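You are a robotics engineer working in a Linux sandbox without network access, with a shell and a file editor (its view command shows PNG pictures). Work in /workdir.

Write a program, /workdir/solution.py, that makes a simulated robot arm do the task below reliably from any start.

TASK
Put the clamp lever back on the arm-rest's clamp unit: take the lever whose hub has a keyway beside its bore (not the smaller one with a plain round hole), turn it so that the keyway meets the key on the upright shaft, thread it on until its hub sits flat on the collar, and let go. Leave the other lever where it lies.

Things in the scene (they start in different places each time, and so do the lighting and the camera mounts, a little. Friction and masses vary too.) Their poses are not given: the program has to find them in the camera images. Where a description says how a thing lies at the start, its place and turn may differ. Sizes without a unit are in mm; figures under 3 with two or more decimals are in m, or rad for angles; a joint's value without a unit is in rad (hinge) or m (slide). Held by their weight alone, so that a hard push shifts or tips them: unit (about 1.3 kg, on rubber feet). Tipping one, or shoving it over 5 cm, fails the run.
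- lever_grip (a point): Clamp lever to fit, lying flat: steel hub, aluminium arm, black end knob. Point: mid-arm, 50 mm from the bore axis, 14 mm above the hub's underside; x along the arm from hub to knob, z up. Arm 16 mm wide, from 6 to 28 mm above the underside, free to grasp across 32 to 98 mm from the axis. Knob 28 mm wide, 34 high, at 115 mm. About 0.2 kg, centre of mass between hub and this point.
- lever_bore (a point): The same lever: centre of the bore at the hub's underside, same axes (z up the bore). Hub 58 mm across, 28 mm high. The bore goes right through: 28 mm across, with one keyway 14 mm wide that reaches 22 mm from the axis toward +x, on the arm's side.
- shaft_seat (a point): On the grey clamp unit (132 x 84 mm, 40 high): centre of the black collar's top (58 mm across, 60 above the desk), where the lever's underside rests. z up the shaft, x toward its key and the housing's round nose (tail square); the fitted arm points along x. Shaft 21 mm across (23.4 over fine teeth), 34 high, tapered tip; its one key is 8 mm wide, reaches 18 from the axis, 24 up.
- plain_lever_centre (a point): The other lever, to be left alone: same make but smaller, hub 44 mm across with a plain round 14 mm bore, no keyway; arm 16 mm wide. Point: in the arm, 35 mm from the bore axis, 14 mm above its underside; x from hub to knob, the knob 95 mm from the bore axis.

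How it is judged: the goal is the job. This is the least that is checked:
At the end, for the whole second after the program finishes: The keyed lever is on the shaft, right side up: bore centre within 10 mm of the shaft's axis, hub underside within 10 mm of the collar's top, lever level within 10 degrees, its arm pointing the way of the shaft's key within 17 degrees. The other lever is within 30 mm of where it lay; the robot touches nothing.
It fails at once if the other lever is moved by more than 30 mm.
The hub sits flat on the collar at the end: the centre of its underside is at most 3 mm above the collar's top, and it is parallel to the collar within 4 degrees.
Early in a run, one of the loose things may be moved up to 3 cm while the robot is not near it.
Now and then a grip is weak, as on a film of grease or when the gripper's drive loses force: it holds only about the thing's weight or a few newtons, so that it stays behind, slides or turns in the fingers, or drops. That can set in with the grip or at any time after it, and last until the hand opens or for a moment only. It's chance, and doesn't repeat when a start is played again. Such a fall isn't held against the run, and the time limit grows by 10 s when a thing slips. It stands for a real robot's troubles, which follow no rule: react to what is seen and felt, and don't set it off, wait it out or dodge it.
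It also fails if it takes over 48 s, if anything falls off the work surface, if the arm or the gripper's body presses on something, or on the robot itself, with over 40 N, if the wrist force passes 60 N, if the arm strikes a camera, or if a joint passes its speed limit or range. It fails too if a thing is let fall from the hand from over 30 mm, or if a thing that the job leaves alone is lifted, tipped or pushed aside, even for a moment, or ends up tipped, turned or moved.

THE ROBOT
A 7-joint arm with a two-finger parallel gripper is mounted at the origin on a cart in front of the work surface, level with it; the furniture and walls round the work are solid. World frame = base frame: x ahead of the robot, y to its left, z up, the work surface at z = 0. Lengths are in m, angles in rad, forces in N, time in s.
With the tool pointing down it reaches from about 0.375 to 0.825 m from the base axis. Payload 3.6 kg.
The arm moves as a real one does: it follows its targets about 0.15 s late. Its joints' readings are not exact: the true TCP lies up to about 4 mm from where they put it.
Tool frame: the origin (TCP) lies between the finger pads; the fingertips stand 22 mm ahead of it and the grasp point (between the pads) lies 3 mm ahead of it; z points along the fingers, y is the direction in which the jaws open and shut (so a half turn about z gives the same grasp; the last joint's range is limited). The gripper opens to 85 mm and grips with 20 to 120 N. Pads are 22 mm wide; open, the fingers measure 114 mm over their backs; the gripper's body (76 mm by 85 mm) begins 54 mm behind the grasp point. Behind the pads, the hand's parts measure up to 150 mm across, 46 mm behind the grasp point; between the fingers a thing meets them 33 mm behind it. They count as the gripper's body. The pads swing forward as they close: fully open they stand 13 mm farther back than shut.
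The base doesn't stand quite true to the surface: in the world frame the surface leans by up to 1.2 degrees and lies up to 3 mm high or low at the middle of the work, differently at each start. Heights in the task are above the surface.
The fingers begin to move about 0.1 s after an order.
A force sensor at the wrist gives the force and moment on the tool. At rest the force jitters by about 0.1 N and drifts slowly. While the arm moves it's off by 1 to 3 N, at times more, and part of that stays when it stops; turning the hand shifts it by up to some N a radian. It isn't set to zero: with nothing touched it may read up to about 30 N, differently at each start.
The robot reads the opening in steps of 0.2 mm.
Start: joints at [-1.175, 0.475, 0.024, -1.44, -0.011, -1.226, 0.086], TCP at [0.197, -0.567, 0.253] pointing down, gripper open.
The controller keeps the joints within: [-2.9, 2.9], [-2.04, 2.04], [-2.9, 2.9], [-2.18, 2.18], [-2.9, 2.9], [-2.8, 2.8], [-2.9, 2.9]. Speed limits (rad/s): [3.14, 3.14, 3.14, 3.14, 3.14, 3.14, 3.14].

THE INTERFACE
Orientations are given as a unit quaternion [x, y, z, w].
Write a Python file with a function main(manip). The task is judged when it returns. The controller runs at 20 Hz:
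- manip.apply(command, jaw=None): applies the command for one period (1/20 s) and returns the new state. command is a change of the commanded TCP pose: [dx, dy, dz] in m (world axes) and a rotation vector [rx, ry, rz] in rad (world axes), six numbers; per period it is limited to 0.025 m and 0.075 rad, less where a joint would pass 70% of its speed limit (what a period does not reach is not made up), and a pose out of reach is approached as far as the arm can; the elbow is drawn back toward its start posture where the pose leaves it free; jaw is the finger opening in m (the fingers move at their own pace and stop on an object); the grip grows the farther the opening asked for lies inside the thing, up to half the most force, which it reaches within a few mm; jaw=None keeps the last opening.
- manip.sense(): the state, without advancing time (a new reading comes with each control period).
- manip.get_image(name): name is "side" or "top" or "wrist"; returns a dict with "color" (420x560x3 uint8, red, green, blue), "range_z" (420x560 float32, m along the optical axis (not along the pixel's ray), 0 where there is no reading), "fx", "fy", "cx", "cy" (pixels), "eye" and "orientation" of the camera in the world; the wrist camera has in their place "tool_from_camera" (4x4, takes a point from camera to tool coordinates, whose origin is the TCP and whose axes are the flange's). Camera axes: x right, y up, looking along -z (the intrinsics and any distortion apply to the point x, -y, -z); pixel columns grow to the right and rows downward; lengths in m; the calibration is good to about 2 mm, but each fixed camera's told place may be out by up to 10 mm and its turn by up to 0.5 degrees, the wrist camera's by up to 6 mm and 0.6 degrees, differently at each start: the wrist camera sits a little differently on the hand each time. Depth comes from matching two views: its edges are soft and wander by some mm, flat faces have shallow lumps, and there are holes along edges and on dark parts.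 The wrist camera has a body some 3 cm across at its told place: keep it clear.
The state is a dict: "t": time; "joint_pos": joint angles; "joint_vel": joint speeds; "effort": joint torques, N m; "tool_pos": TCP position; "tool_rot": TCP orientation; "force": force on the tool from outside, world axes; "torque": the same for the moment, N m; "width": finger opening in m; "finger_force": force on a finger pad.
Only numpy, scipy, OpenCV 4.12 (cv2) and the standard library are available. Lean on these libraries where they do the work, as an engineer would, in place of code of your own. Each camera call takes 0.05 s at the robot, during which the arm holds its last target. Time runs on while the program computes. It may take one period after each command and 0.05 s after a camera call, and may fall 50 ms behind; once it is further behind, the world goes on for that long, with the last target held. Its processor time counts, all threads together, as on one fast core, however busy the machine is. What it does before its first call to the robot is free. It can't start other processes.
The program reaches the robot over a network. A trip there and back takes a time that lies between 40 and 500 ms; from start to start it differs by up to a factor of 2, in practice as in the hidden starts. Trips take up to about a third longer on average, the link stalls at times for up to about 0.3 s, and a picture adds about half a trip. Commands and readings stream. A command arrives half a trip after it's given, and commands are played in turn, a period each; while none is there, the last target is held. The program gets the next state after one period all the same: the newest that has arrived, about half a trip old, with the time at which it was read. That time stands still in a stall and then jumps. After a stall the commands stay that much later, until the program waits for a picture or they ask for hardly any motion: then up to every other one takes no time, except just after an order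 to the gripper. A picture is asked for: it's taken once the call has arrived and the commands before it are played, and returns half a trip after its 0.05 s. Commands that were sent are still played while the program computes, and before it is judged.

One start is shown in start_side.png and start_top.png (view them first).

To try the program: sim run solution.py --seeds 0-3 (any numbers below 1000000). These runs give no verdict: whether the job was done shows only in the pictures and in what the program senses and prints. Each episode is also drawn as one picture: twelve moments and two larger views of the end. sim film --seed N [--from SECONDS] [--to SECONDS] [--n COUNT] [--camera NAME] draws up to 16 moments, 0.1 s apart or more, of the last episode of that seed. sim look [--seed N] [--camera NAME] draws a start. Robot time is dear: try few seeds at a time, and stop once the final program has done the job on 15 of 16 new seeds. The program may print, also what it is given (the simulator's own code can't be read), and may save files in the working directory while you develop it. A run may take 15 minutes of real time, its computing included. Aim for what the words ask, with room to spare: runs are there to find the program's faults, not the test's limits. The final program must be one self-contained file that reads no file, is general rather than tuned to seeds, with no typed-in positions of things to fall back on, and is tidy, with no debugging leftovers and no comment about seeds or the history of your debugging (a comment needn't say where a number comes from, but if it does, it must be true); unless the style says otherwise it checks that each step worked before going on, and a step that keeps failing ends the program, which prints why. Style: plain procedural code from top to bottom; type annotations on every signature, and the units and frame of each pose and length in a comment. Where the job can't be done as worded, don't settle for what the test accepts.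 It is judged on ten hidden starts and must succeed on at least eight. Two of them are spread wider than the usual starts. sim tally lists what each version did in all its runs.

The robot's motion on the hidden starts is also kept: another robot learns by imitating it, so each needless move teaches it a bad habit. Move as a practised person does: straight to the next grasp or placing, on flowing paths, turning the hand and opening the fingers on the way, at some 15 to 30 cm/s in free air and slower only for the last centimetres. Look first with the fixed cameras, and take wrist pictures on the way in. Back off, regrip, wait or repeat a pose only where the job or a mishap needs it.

View /workdir/start_side.png

View /workdir/start_top.png

```bash
cd /workdir; ls -la; sim --help; sim run --help; sim look --help; sim film --help; python3 -V; nproc
```

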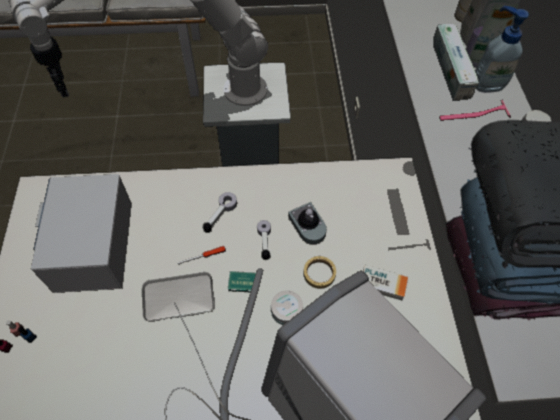

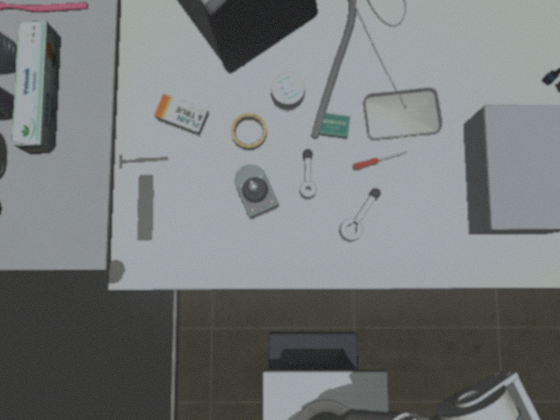

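```text
total 676
drwxr-xr-x  3 agent agent   4096 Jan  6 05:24 .
drwxr-xr-x 23 root  root    4096 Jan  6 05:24 ..
drwxr-xr-x  2 agent agent   4096 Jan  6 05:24 pics
-rw-r--r--  1 agent agent 324334 Jan  1  1970 start_side.png
-rw-r--r--  1 agent agent 351323 Jan  1  1970 start_top.png
usage: sim [-h] {run,look,film,tally} ...

positional arguments:
  {run,look,film,tally}

options:
  -h, --help            show this help message and exit
usage: sim run [-h] [--seeds SEEDS] [--film] program

positional arguments:
  program

options:
  -h, --help     show this help message and exit
  --seeds SEEDS
  --film
usage: sim look [-h] [--seed SEED] [--camera CAMERA]

options:
  -h, --help       show this help message and exit
  --seed SEED
  --camera CAMERA
usage: sim film [-h] [--seed SEED] [--from START] [--to STOP] [--n N]
                [--camera CAMERA]

options:
  -h, --help       show this help message and exit
  --seed SEED
  --from START
  --to STOP
  --n N
  --camera CAMERA
Python 3.13.15
4
```

```bash
cd /workdir; for s in 1 2 3 4 5 6; do sim look --seed $s --camera top; done; sim look --seed 1 --camera wrist; sim look --seed 1; ls -la pics; sim tally; python3 -c "import scipy,numpy;print(scipy.__version__,numpy.__version__)"; pip list 2>/dev/null
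```

```text
picture: /workdir/pics/look_1.png
picture: /workdir/pics/look_2.png
picture: /workdir/pics/look_3.png
picture: /workdir/pics/look_4.png
picture: /workdir/pics/look_5.png
picture: /workdir/pics/look_6.png
picture: /workdir/pics/look_7.png
picture: /workdir/pics/look_8.png
total 2712
drwxr-xr-x 2 agent agent   4096 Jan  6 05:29 .
drwxr-xr-x 3 agent agent   4096 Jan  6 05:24 ..
-rw-r--r-- 1 agent agent 348520 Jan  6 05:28 look_1.png
-rw-r--r-- 1 agent agent 351519 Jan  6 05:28 look_2.png
-rw-r--r-- 1 agent agent 349881 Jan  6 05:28 look_3.png
-rw-r--r-- 1 agent agent 349065 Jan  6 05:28 look_4.png
-rw-r--r-- 1 agent agent 352106 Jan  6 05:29 look_5.png
-rw-r--r-- 1 agent agent 348069 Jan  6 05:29 look_6.png
-rw-r--r-- 1 agent agent 334511 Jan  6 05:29 look_7.png
-rw-r--r-- 1 agent agent 320248 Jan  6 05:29 look_8.png
no runs yet
1.16.1 2.3.5
```

```bash
cd /workdir; python3 -c "
import cv2,numpy as np
im=[cv2.imread(f'pics/look_{i}.png') for i in range(1,9)]
print([i.shape for i in im])
im.append(im[0]*0)
cv2.imwrite('m.png',np.vstack([np.hstack(im[i:i+3]) for i in (0,3,6)]))"
```

View /workdir/m.png

```text
[(420, 560, 3), (420, 560, 3), (420, 560, 3), (420, 560, 3), (420, 560, 3), (420, 560, 3), (420, 560, 3), (420, 560, 3)]
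```

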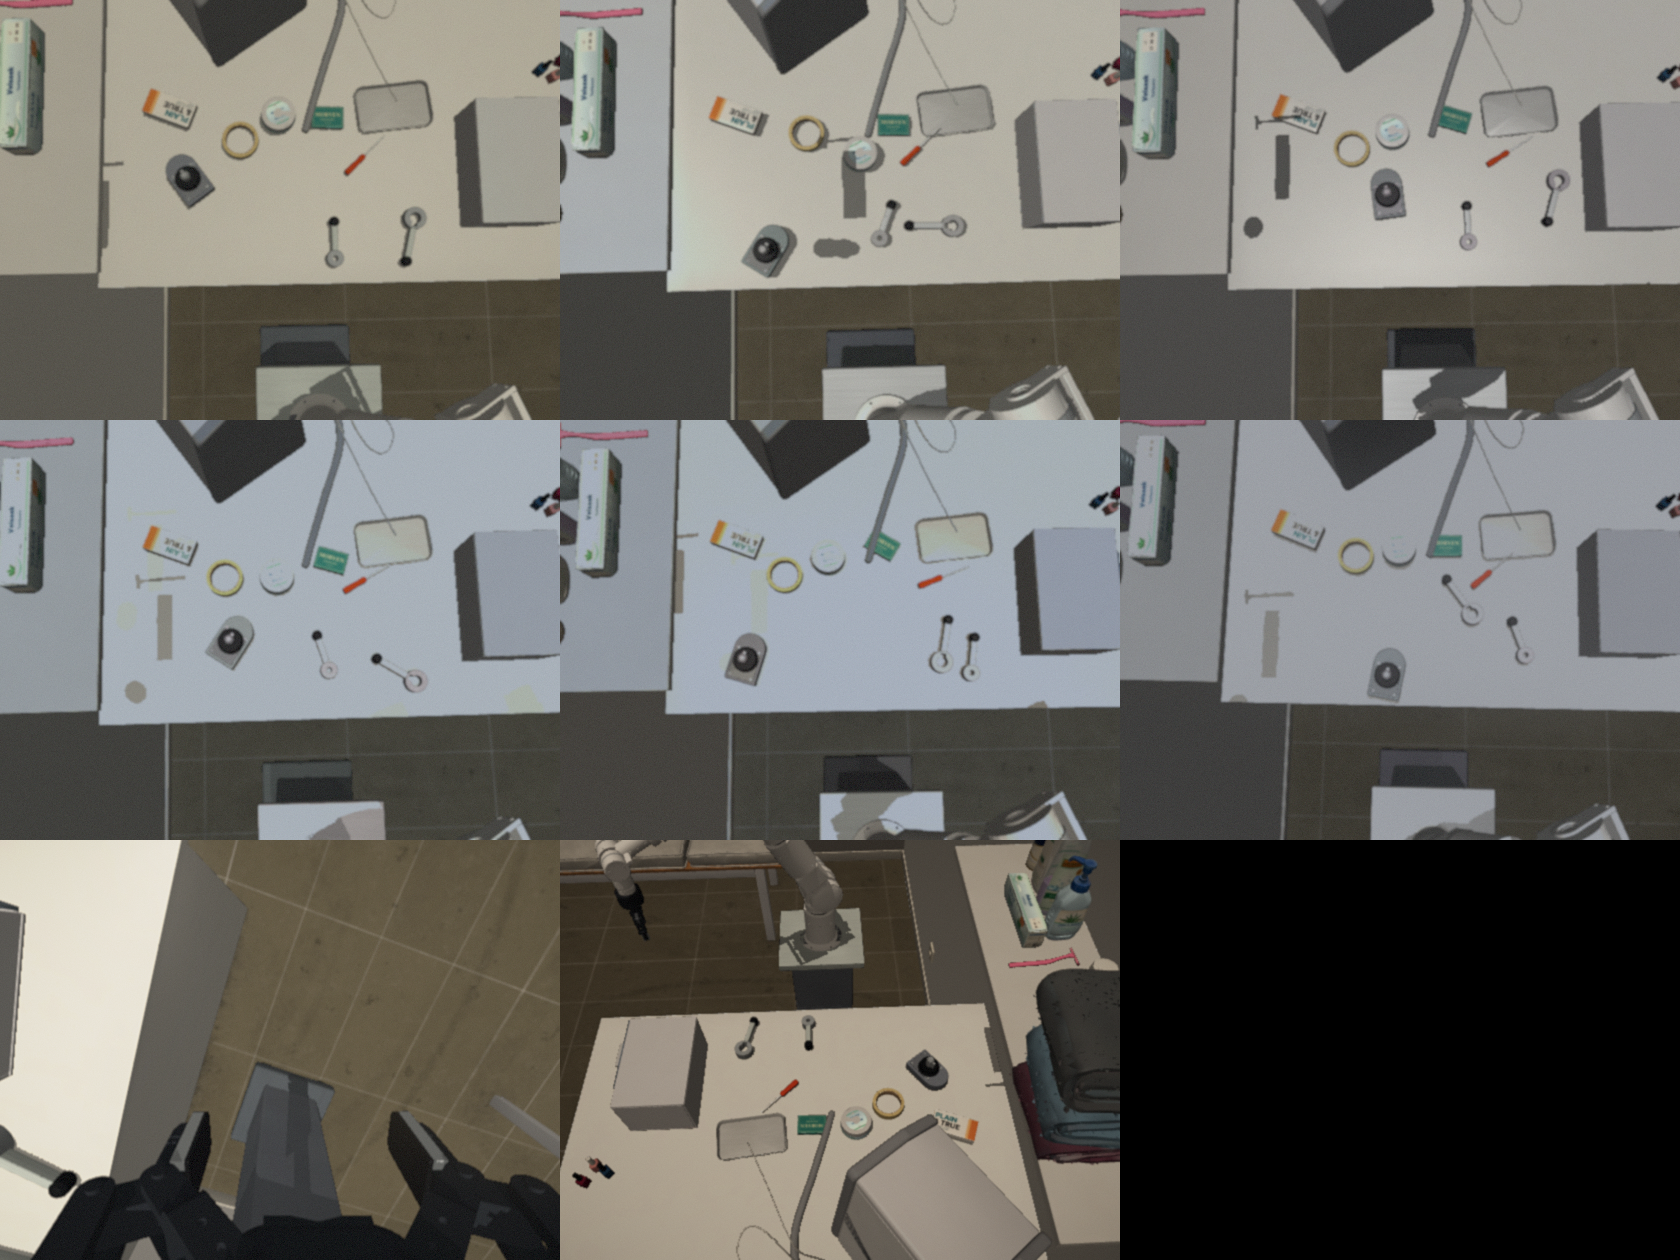

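```bash
cd /workdir; mkdir -p d; cat > dump.py <<'E'
import numpy as np, pickle, time, os
def main(manip):
    s=manip.sense(); print(s)
    out={'s':s}
    for n in ('top','side','wrist'):
        out[n]=manip.get_image(n); print(n,manip.sense()['t'],{k:v for k,v in out[n].items() if k not in('color','range_z')})
    for i in range(5): print(manip.apply([0]*6)['t'])
    pickle.dump(out,open(f'/workdir/d/dump_{time.time_ns()}.pkl','wb'))
E
time sim run dump.py --seeds 0-5; ls d pics
```

```text
seed 0: ran (2.23 s)
  peaks (forces smoothed over 0.04 s; joint_speed as a share of its limit): {'wrist_N': 0.11, 'joint_speed': 0.0}
  printed:
    {'t': 0.0, 'joint_pos': array([-1.17161961,  0.47554537,  0.02648142, -1.44382113, -0.00822025,
           -1.22763231,  0.08598786]), 'joint_vel': array([-1.42694017e-03, -6.78530684e-04, -7.97598462e-04,  3.38065278e-05,
            1.60775856e-04,  2.20453965e-03,  1.28273426e-04]), 'effort': array([-4.16113585e-01, -4.76832550e+01, -2.22266732e+00,  1.37672833e+01,
           -1.19939453e+00,  9.21400176e-02,  1.71029161e-02]), 'tool_pos': array([ 0.20073042, -0.56335784,  0.25162291]), 'tool_rot': array([ 0.81652728, -0.57729672, -0.00114991, -0.00322097]), 'force': array([  4.59827938,   8.81532593, -14.76423087]), 'torque': array([ 0.28496036, -0.01458995,  0.077328  ]), 'finger_force': 0.0, 'width': 0.085436}
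    top 0.1583 {'fx': 518.8730615102149, 'fy': 518.8730615102149, 'cx': 283.86907840504017, 'cy': 207.14907051446082, 'eye': array([0.40464497, 0.0915757 , 1.3731181 ]), 'orientation': array([-0.0518204 ,  0.04522603,  0.7057336 , -0.70513072])}
    side 0.3583 {'fx': 507.4196994263161, 'fy': 507.4196994263161, 'cx': 284.65016224041574, 'cy': 207.6855215131188, 'eye': array([1.43238501, 0.01530868, 1.37970207]), 'orientation': array([0.21400791, 0.1979772 , 0.65545649, 0.69669393])}
    wrist 0.5667 {'fx': 310.2705717780716, 'fy': 310.2705717780716, 'cx': 273.5573059913725, 'cy': 204.8422581229684, 'tool_from_camera': array([[-3.88790151e-04,  9.47157463e-01,  3.20768746e-01,
             8.23863464e-02],
           [ 9.99999906e-01,  4.30120153e-04, -5.79900618e-05,
            -1.65772391e-02],
           [-1.92894822e-04,  3.20768693e-01, -9.47157541e-01,
            -1.21373393e-01],
           [ 0.00000000e+00,  0.00000000e+00,  0.00000000e+00,
             1.00000000e+00]])}
    0.6167
    0.6667
    0.7167
    0.7667
    0.8167
seed 1: ran (2.27 s)
  peaks (forces smoothed over 0.04 s; joint_speed as a share of its limit): {'wrist_N': 0.09, 'joint_speed': 0.0}
  printed:
    {'t': 0.0, 'joint_pos': array([-1.17912267,  0.47555502,  0.02653192, -1.44042383, -0.01138051,
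           -1.22550063,  0.08425762]), 'joint_vel': array([ 0.00154468, -0.00034113,  0.00251632,  0.00160775,  0.00158822,
            0.00063295,  0.00017909]), 'effort': array([ 4.49835001e-01, -4.79264095e+01, -2.05750985e+00,  1.90405126e+01,
           -1.66332159e+00,  1.50871366e-01,  1.67685284e-02]), 'tool_pos': array([ 0.19657637, -0.56716503,  0.25303975]), 'tool_rot': array([ 8.15173762e-01, -5.79216023e-01,  4.87078016e-04, -5.46251304e-04]), 'force': array([ 1.30651329, -8.41999744, -3.80759072]), 'torque': array([ 0.02519861, -0.01527119,  0.0188393 ]), 'finger_force': 0.0, 'width': 0.085436}
    top 0.1667 {'fx': 518.8730615102149, 'fy': 518.8730615102149, 'cx': 283.86907840504017, 'cy': 207.14907051446082, 'eye': array([0.4215837 , 0.09917315, 1.36515495]), 'orientation': array([-0.03277314,  0.0357466 ,  0.7129001 , -0.6995867 ])}
    side 0.3833 {'fx': 507.4196994263161, 'fy': 507.4196994263161, 'cx': 284.65016224041574, 'cy': 207.6855215131188, 'eye': array([1.47270352, 0.03677996, 1.3869385 ]), 'orientation': array([0.21072389, 0.20714961, 0.65836753, 0.69226922])}
    wrist 0.6 {'fx': 310.2705717780716, 'fy': 310.2705717780716, 'cx': 273.5573059913725, 'cy': 204.8422581229684, 'tool_from_camera': array([[-3.88790151e-04,  9.47157463e-01,  3.20768746e-01,
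             8.23860619e-02],
           [ 9.99999906e-01,  4.30120153e-04, -5.79900618e-05,
            -1.65727838e-02],
           [-1.92894822e-04,  3.20768693e-01, -9.47157541e-01,
            -1.21375698e-01],
           [ 0.00000000e+00,  0.00000000e+00,  0.00000000e+00,
             1.00000000e+00]])}
    0.65
    0.7
    0.75
    0.8
    0.85
seed 2: ran (2.28 s)
  peaks (forces smoothed over 0.04 s; joint_speed as a share of its limit): {'wrist_N': 0.27, 'joint_speed': 0.0}
  printed:
    {'t': 0.0, 'joint_pos': array([-1.17150521,  0.47555077,  0.02644339, -1.44382656, -0.00826104,
           -1.22784219,  0.08639053]), 'joint_vel': array([-4.79139306e-03, -9.83648807e-06, -2.62891583e-03, -5.56775032e-04,
           -1.03523495e-03, -3.31983735e-04,  2.75601308e-04]), 'effort': array([-4.78415368e-01, -4.75987892e+01, -2.26559952e+00,  1.37772298e+01,
           -1.18893756e+00,  1.02464544e-01, -2.95776037e-03]), 'tool_pos': array([ 0.20073851, -0.5632864 ,  0.25162193]), 'tool_rot': array([ 0.81643823, -0.57742225, -0.00126016, -0.00325255]), 'force': array([ -0.34400322,  -3.19531425, -12.67454586]), 'torque': array([ 0.07361958, -0.18523328,  0.04281655]), 'finger_force': 0.0, 'width': 0.085436}
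    top 0.1667 {'fx': 518.8730615102149, 'fy': 518.8730615102149, 'cx': 283.86907840504017, 'cy': 207.14907051446082, 'eye': array([0.38386769, 0.06888094, 1.39455833]), 'orientation': array([-0.05608193,  0.04218634,  0.71632026, -0.69423369])}
    side 0.3917 {'fx': 507.4196994263161, 'fy': 507.4196994263161, 'cx': 284.65016224041574, 'cy': 207.6855215131188, 'eye': array([1.45086384, 0.01325589, 1.39911931]), 'orientation': array([0.21290295, 0.18838143, 0.64722659, 0.70730652])}
    wrist 0.6167 {'fx': 310.2705717780716, 'fy': 310.2705717780716, 'cx': 273.5573059913725, 'cy': 204.8422581229684, 'tool_from_camera': array([[-3.88790151e-04,  9.47157463e-01,  3.20768746e-01,
             8.23853843e-02],
           [ 9.99999906e-01,  4.30120153e-04, -5.79900618e-05,
            -1.65641141e-02],
           [-1.92894822e-04,  3.20768693e-01, -9.47157541e-01,
            -1.21380023e-01],
           [ 0.00000000e+00,  0.00000000e+00,  0.00000000e+00,
             1.00000000e+00]])}
    0.6667
    0.7167
    0.7667
    0.8167
    0.8667
seed 3: ran (2.24 s)
  peaks (forces smoothed over 0.04 s; joint_speed as a share of its limit): {'wrist_N': 0.41, 'joint_speed': 0.0}
  printed:
    {'t': 0.0, 'joint_pos': array([-1.17127906,  0.47556162,  0.02640202, -1.44041894, -0.00824538,
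           -1.2241716 ,  0.08656268]), 'joint_vel': array([ 0.00801544, -0.00012779,  0.00464921, -0.00066612,  0.0011263 ,
           -0.00125658, -0.00026379]), 'effort': array([-1.10213464e+00, -4.83444860e+01, -2.37179794e+00,  1.89515276e+01,
           -1.20484144e+00,  1.36254353e-01,  2.06763437e-02]), 'tool_pos': array([ 0.20188007, -0.56556632,  0.252882  ]), 'tool_rot': array([ 0.81643238, -0.57743644,  0.00178547, -0.00146207]), 'force': array([4.16577462e+00, 2.14441739e-03, 4.25936025e-01]), 'torque': array([-0.00677793, -0.05834532,  0.02702628]), 'finger_force': 0.0, 'width': 0.085436}
    top 0.1583 {'fx': 518.8730615102149, 'fy': 518.8730615102149, 'cx': 283.86907840504017, 'cy': 207.14907051446082, 'eye': array([0.37602362, 0.08007832, 1.38399697]), 'orientation': array([-0.05214495,  0.04719125,  0.70983258, -0.70085063])}
    side 0.3667 {'fx': 507.4196994263161, 'fy': 507.4196994263161, 'cx': 284.65016224041574, 'cy': 207.6855215131188, 'eye': array([1.40359496, 0.02391861, 1.409009  ]), 'orientation': array([0.20189961, 0.17982594, 0.65929772, 0.70158798])}
    wrist 0.5833 {'fx': 310.2705717780716, 'fy': 310.2705717780716, 'cx': 273.5573059913725, 'cy': 204.8422581229684, 'tool_from_camera': array([[-3.88790151e-04,  9.47157463e-01,  3.20768746e-01,
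             8.23847146e-02],
           [ 9.99999906e-01,  4.30120153e-04, -5.79900618e-05,
            -1.65732616e-02],
           [-1.92894822e-04,  3.20768693e-01, -9.47157541e-01,
            -1.21374698e-01],
           [ 0.00000000e+00,  0.00000000e+00,  0.00000000e+00,
             1.00000000e+00]])}
    0.6333
    0.6833
    0.7333
    0.7833
    0.8333
seed 4: ran (2.26 s)
  peaks (forces smoothed over 0.04 s; joint_speed as a share of its limit): {'wrist_N': 0.24, 'joint_speed': 0.0}
  printed:
    {'t': 0.0, 'joint_pos': array([-1.17902844,  0.47555632,  0.02655583, -1.4404111 , -0.00810299,
           -1.22435012,  0.08425484]), 'joint_vel': array([ 1.80498464e-04, -1.04139736e-03, -2.21592281e-04,  7.44058943e-04,
            6.55009923e-04, -4.71932606e-04,  3.43892940e-05]), 'effort': array([ 2.82802639e-01, -4.81191530e+01, -2.12674450e+00,  1.89936210e+01,
           -1.22784801e+00,  1.48261538e-01, -7.43443083e-03]), 'tool_pos': array([ 0.19758713, -0.56703239,  0.25287334]), 'tool_rot': array([ 0.81488388, -0.57961936,  0.00177429, -0.00158273]), 'force': array([-10.38910266,  -0.88611163,  -3.13266778]), 'torque': array([-0.03484547,  0.27839212,  0.09171203]), 'finger_force': 0.0, 'width': 0.085436}
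    top 0.1667 {'fx': 518.8730615102149, 'fy': 518.8730615102149, 'cx': 283.86907840504017, 'cy': 207.14907051446082, 'eye': array([0.41797948, 0.10010232, 1.36231789]), 'orientation': array([-0.04171803,  0.04880841,  0.71780812, -0.69327401])}
    side 0.3833 {'fx': 507.4196994263161, 'fy': 507.4196994263161, 'cx': 284.65016224041574, 'cy': 207.6855215131188, 'eye': array([1.45487666, 0.04008136, 1.39531551]), 'orientation': array([0.21117006, 0.19929459, 0.67417661, 0.6790985 ])}
    wrist 0.6 {'fx': 310.2705717780716, 'fy': 310.2705717780716, 'cx': 273.5573059913725, 'cy': 204.8422581229684, 'tool_from_camera': array([[-3.88790151e-04,  9.47157463e-01,  3.20768746e-01,
             8.23868757e-02],
           [ 9.99999906e-01,  4.30120153e-04, -5.79900618e-05,
            -1.65738141e-02],
           [-1.92894822e-04,  3.20768693e-01, -9.47157541e-01,
            -1.21375576e-01],
           [ 0.00000000e+00,  0.00000000e+00,  0.00000000e+00,
             1.00000000e+00]])}
    0.65
    0.6917
    0.75
    0.7917
    0.8417
seed 5: ran (2.02 s)
  peaks (forces smoothed over 0.04 s; joint_speed as a share of its limit): {'wrist_N': 0.22, 'joint_speed': 0.0}
  printed:
    {'t': 0.0, 'joint_pos': array([-1.17164533,  0.47555173,  0.02645033, -1.44043257, -0.00820878,
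           -1.22835441,  0.08627341]), 'joint_vel': array([ 0.006326  , -0.00131252,  0.00029755,  0.0004671 ,  0.00061946,
           -0.00253518, -0.00072829]), 'effort': array([-3.15023413e-01, -4.75421531e+01, -2.19744308e+00,  1.90848715e+01,
           -1.21693826e+00,  1.63828857e-01,  2.46169072e-02]), 'tool_pos': array([ 0.20119652, -0.5645023 ,  0.25287925]), 'tool_rot': array([ 8.16421189e-01, -5.77451273e-01, -5.97412845e-06, -2.54343719e-03]), 'force': array([  2.00784647, -10.36516999,  -2.03010257]), 'torque': array([-0.70246873, -0.0711198 , -0.31065526]), 'finger_force': 0.0, 'width': 0.085436}
    top 0.1083 {'fx': 518.8730615102149, 'fy': 518.8730615102149, 'cx': 283.86907840504017, 'cy': 207.14907051446082, 'eye': array([0.37820143, 0.07090786, 1.38775452]), 'orientation': array([-0.05648559,  0.04645699,  0.71348352, -0.6968446 ])}
    side 0.2583 {'fx': 507.4196994263161, 'fy': 507.4196994263161, 'cx': 284.65016224041574, 'cy': 207.6855215131188, 'eye': array([1.45887015e+00, 7.97096444e-04, 1.38732763e+00]), 'orientation': array([0.22100681, 0.19391005, 0.64239687, 0.70772957])}
    wrist 0.4083 {'fx': 310.2705717780716, 'fy': 310.2705717780716, 'cx': 273.5573059913725, 'cy': 204.8422581229684, 'tool_from_camera': array([[-3.88790151e-04,  9.47157463e-01,  3.20768746e-01,
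             8.23852100e-02],
           [ 9.99999906e-01,  4.30120153e-04, -5.79900618e-05,
            -1.65668634e-02],
           [-1.92894822e-04,  3.20768693e-01, -9.47157541e-01,
            -1.21378453e-01],
           [ 0.00000000e+00,  0.00000000e+00,  0.00000000e+00,
             1.00000000e+00]])}
    0.45
    0.5
    0.5583
    0.6083
    0.65
seed 0 drawn, picture: /workdir/pics/film_6_0.png
seed 1 drawn, picture: /workdir/pics/film_6_1.png
seed 2 drawn, picture: /workdir/pics/film_6_2.png
seed 3 drawn, picture: /workdir/pics/film_6_3.png
seed 4 drawn, picture: /workdir/pics/film_6_4.png
seed 5 drawn, picture: /workdir/pics/film_6_5.png
6 run
d:
dump_1799213366576118761.pkl
dump_1799213366668618656.pkl
dump_1799213366881487643.pkl
dump_1799213367286301439.pkl
dump_1799213370534028515.pkl
dump_1799213370623026610.pkl

pics:
film_6_0.png
film_6_1.png
film_6_2.png
film_6_3.png
film_6_4.png
film_6_5.png
look_1.png
look_2.png
look_3.png
look_4.png
look_5.png
look_6.png
look_7.png
look_8.png

real	0m17.602s
user	0m0.026s
sys	0m0.000s
```

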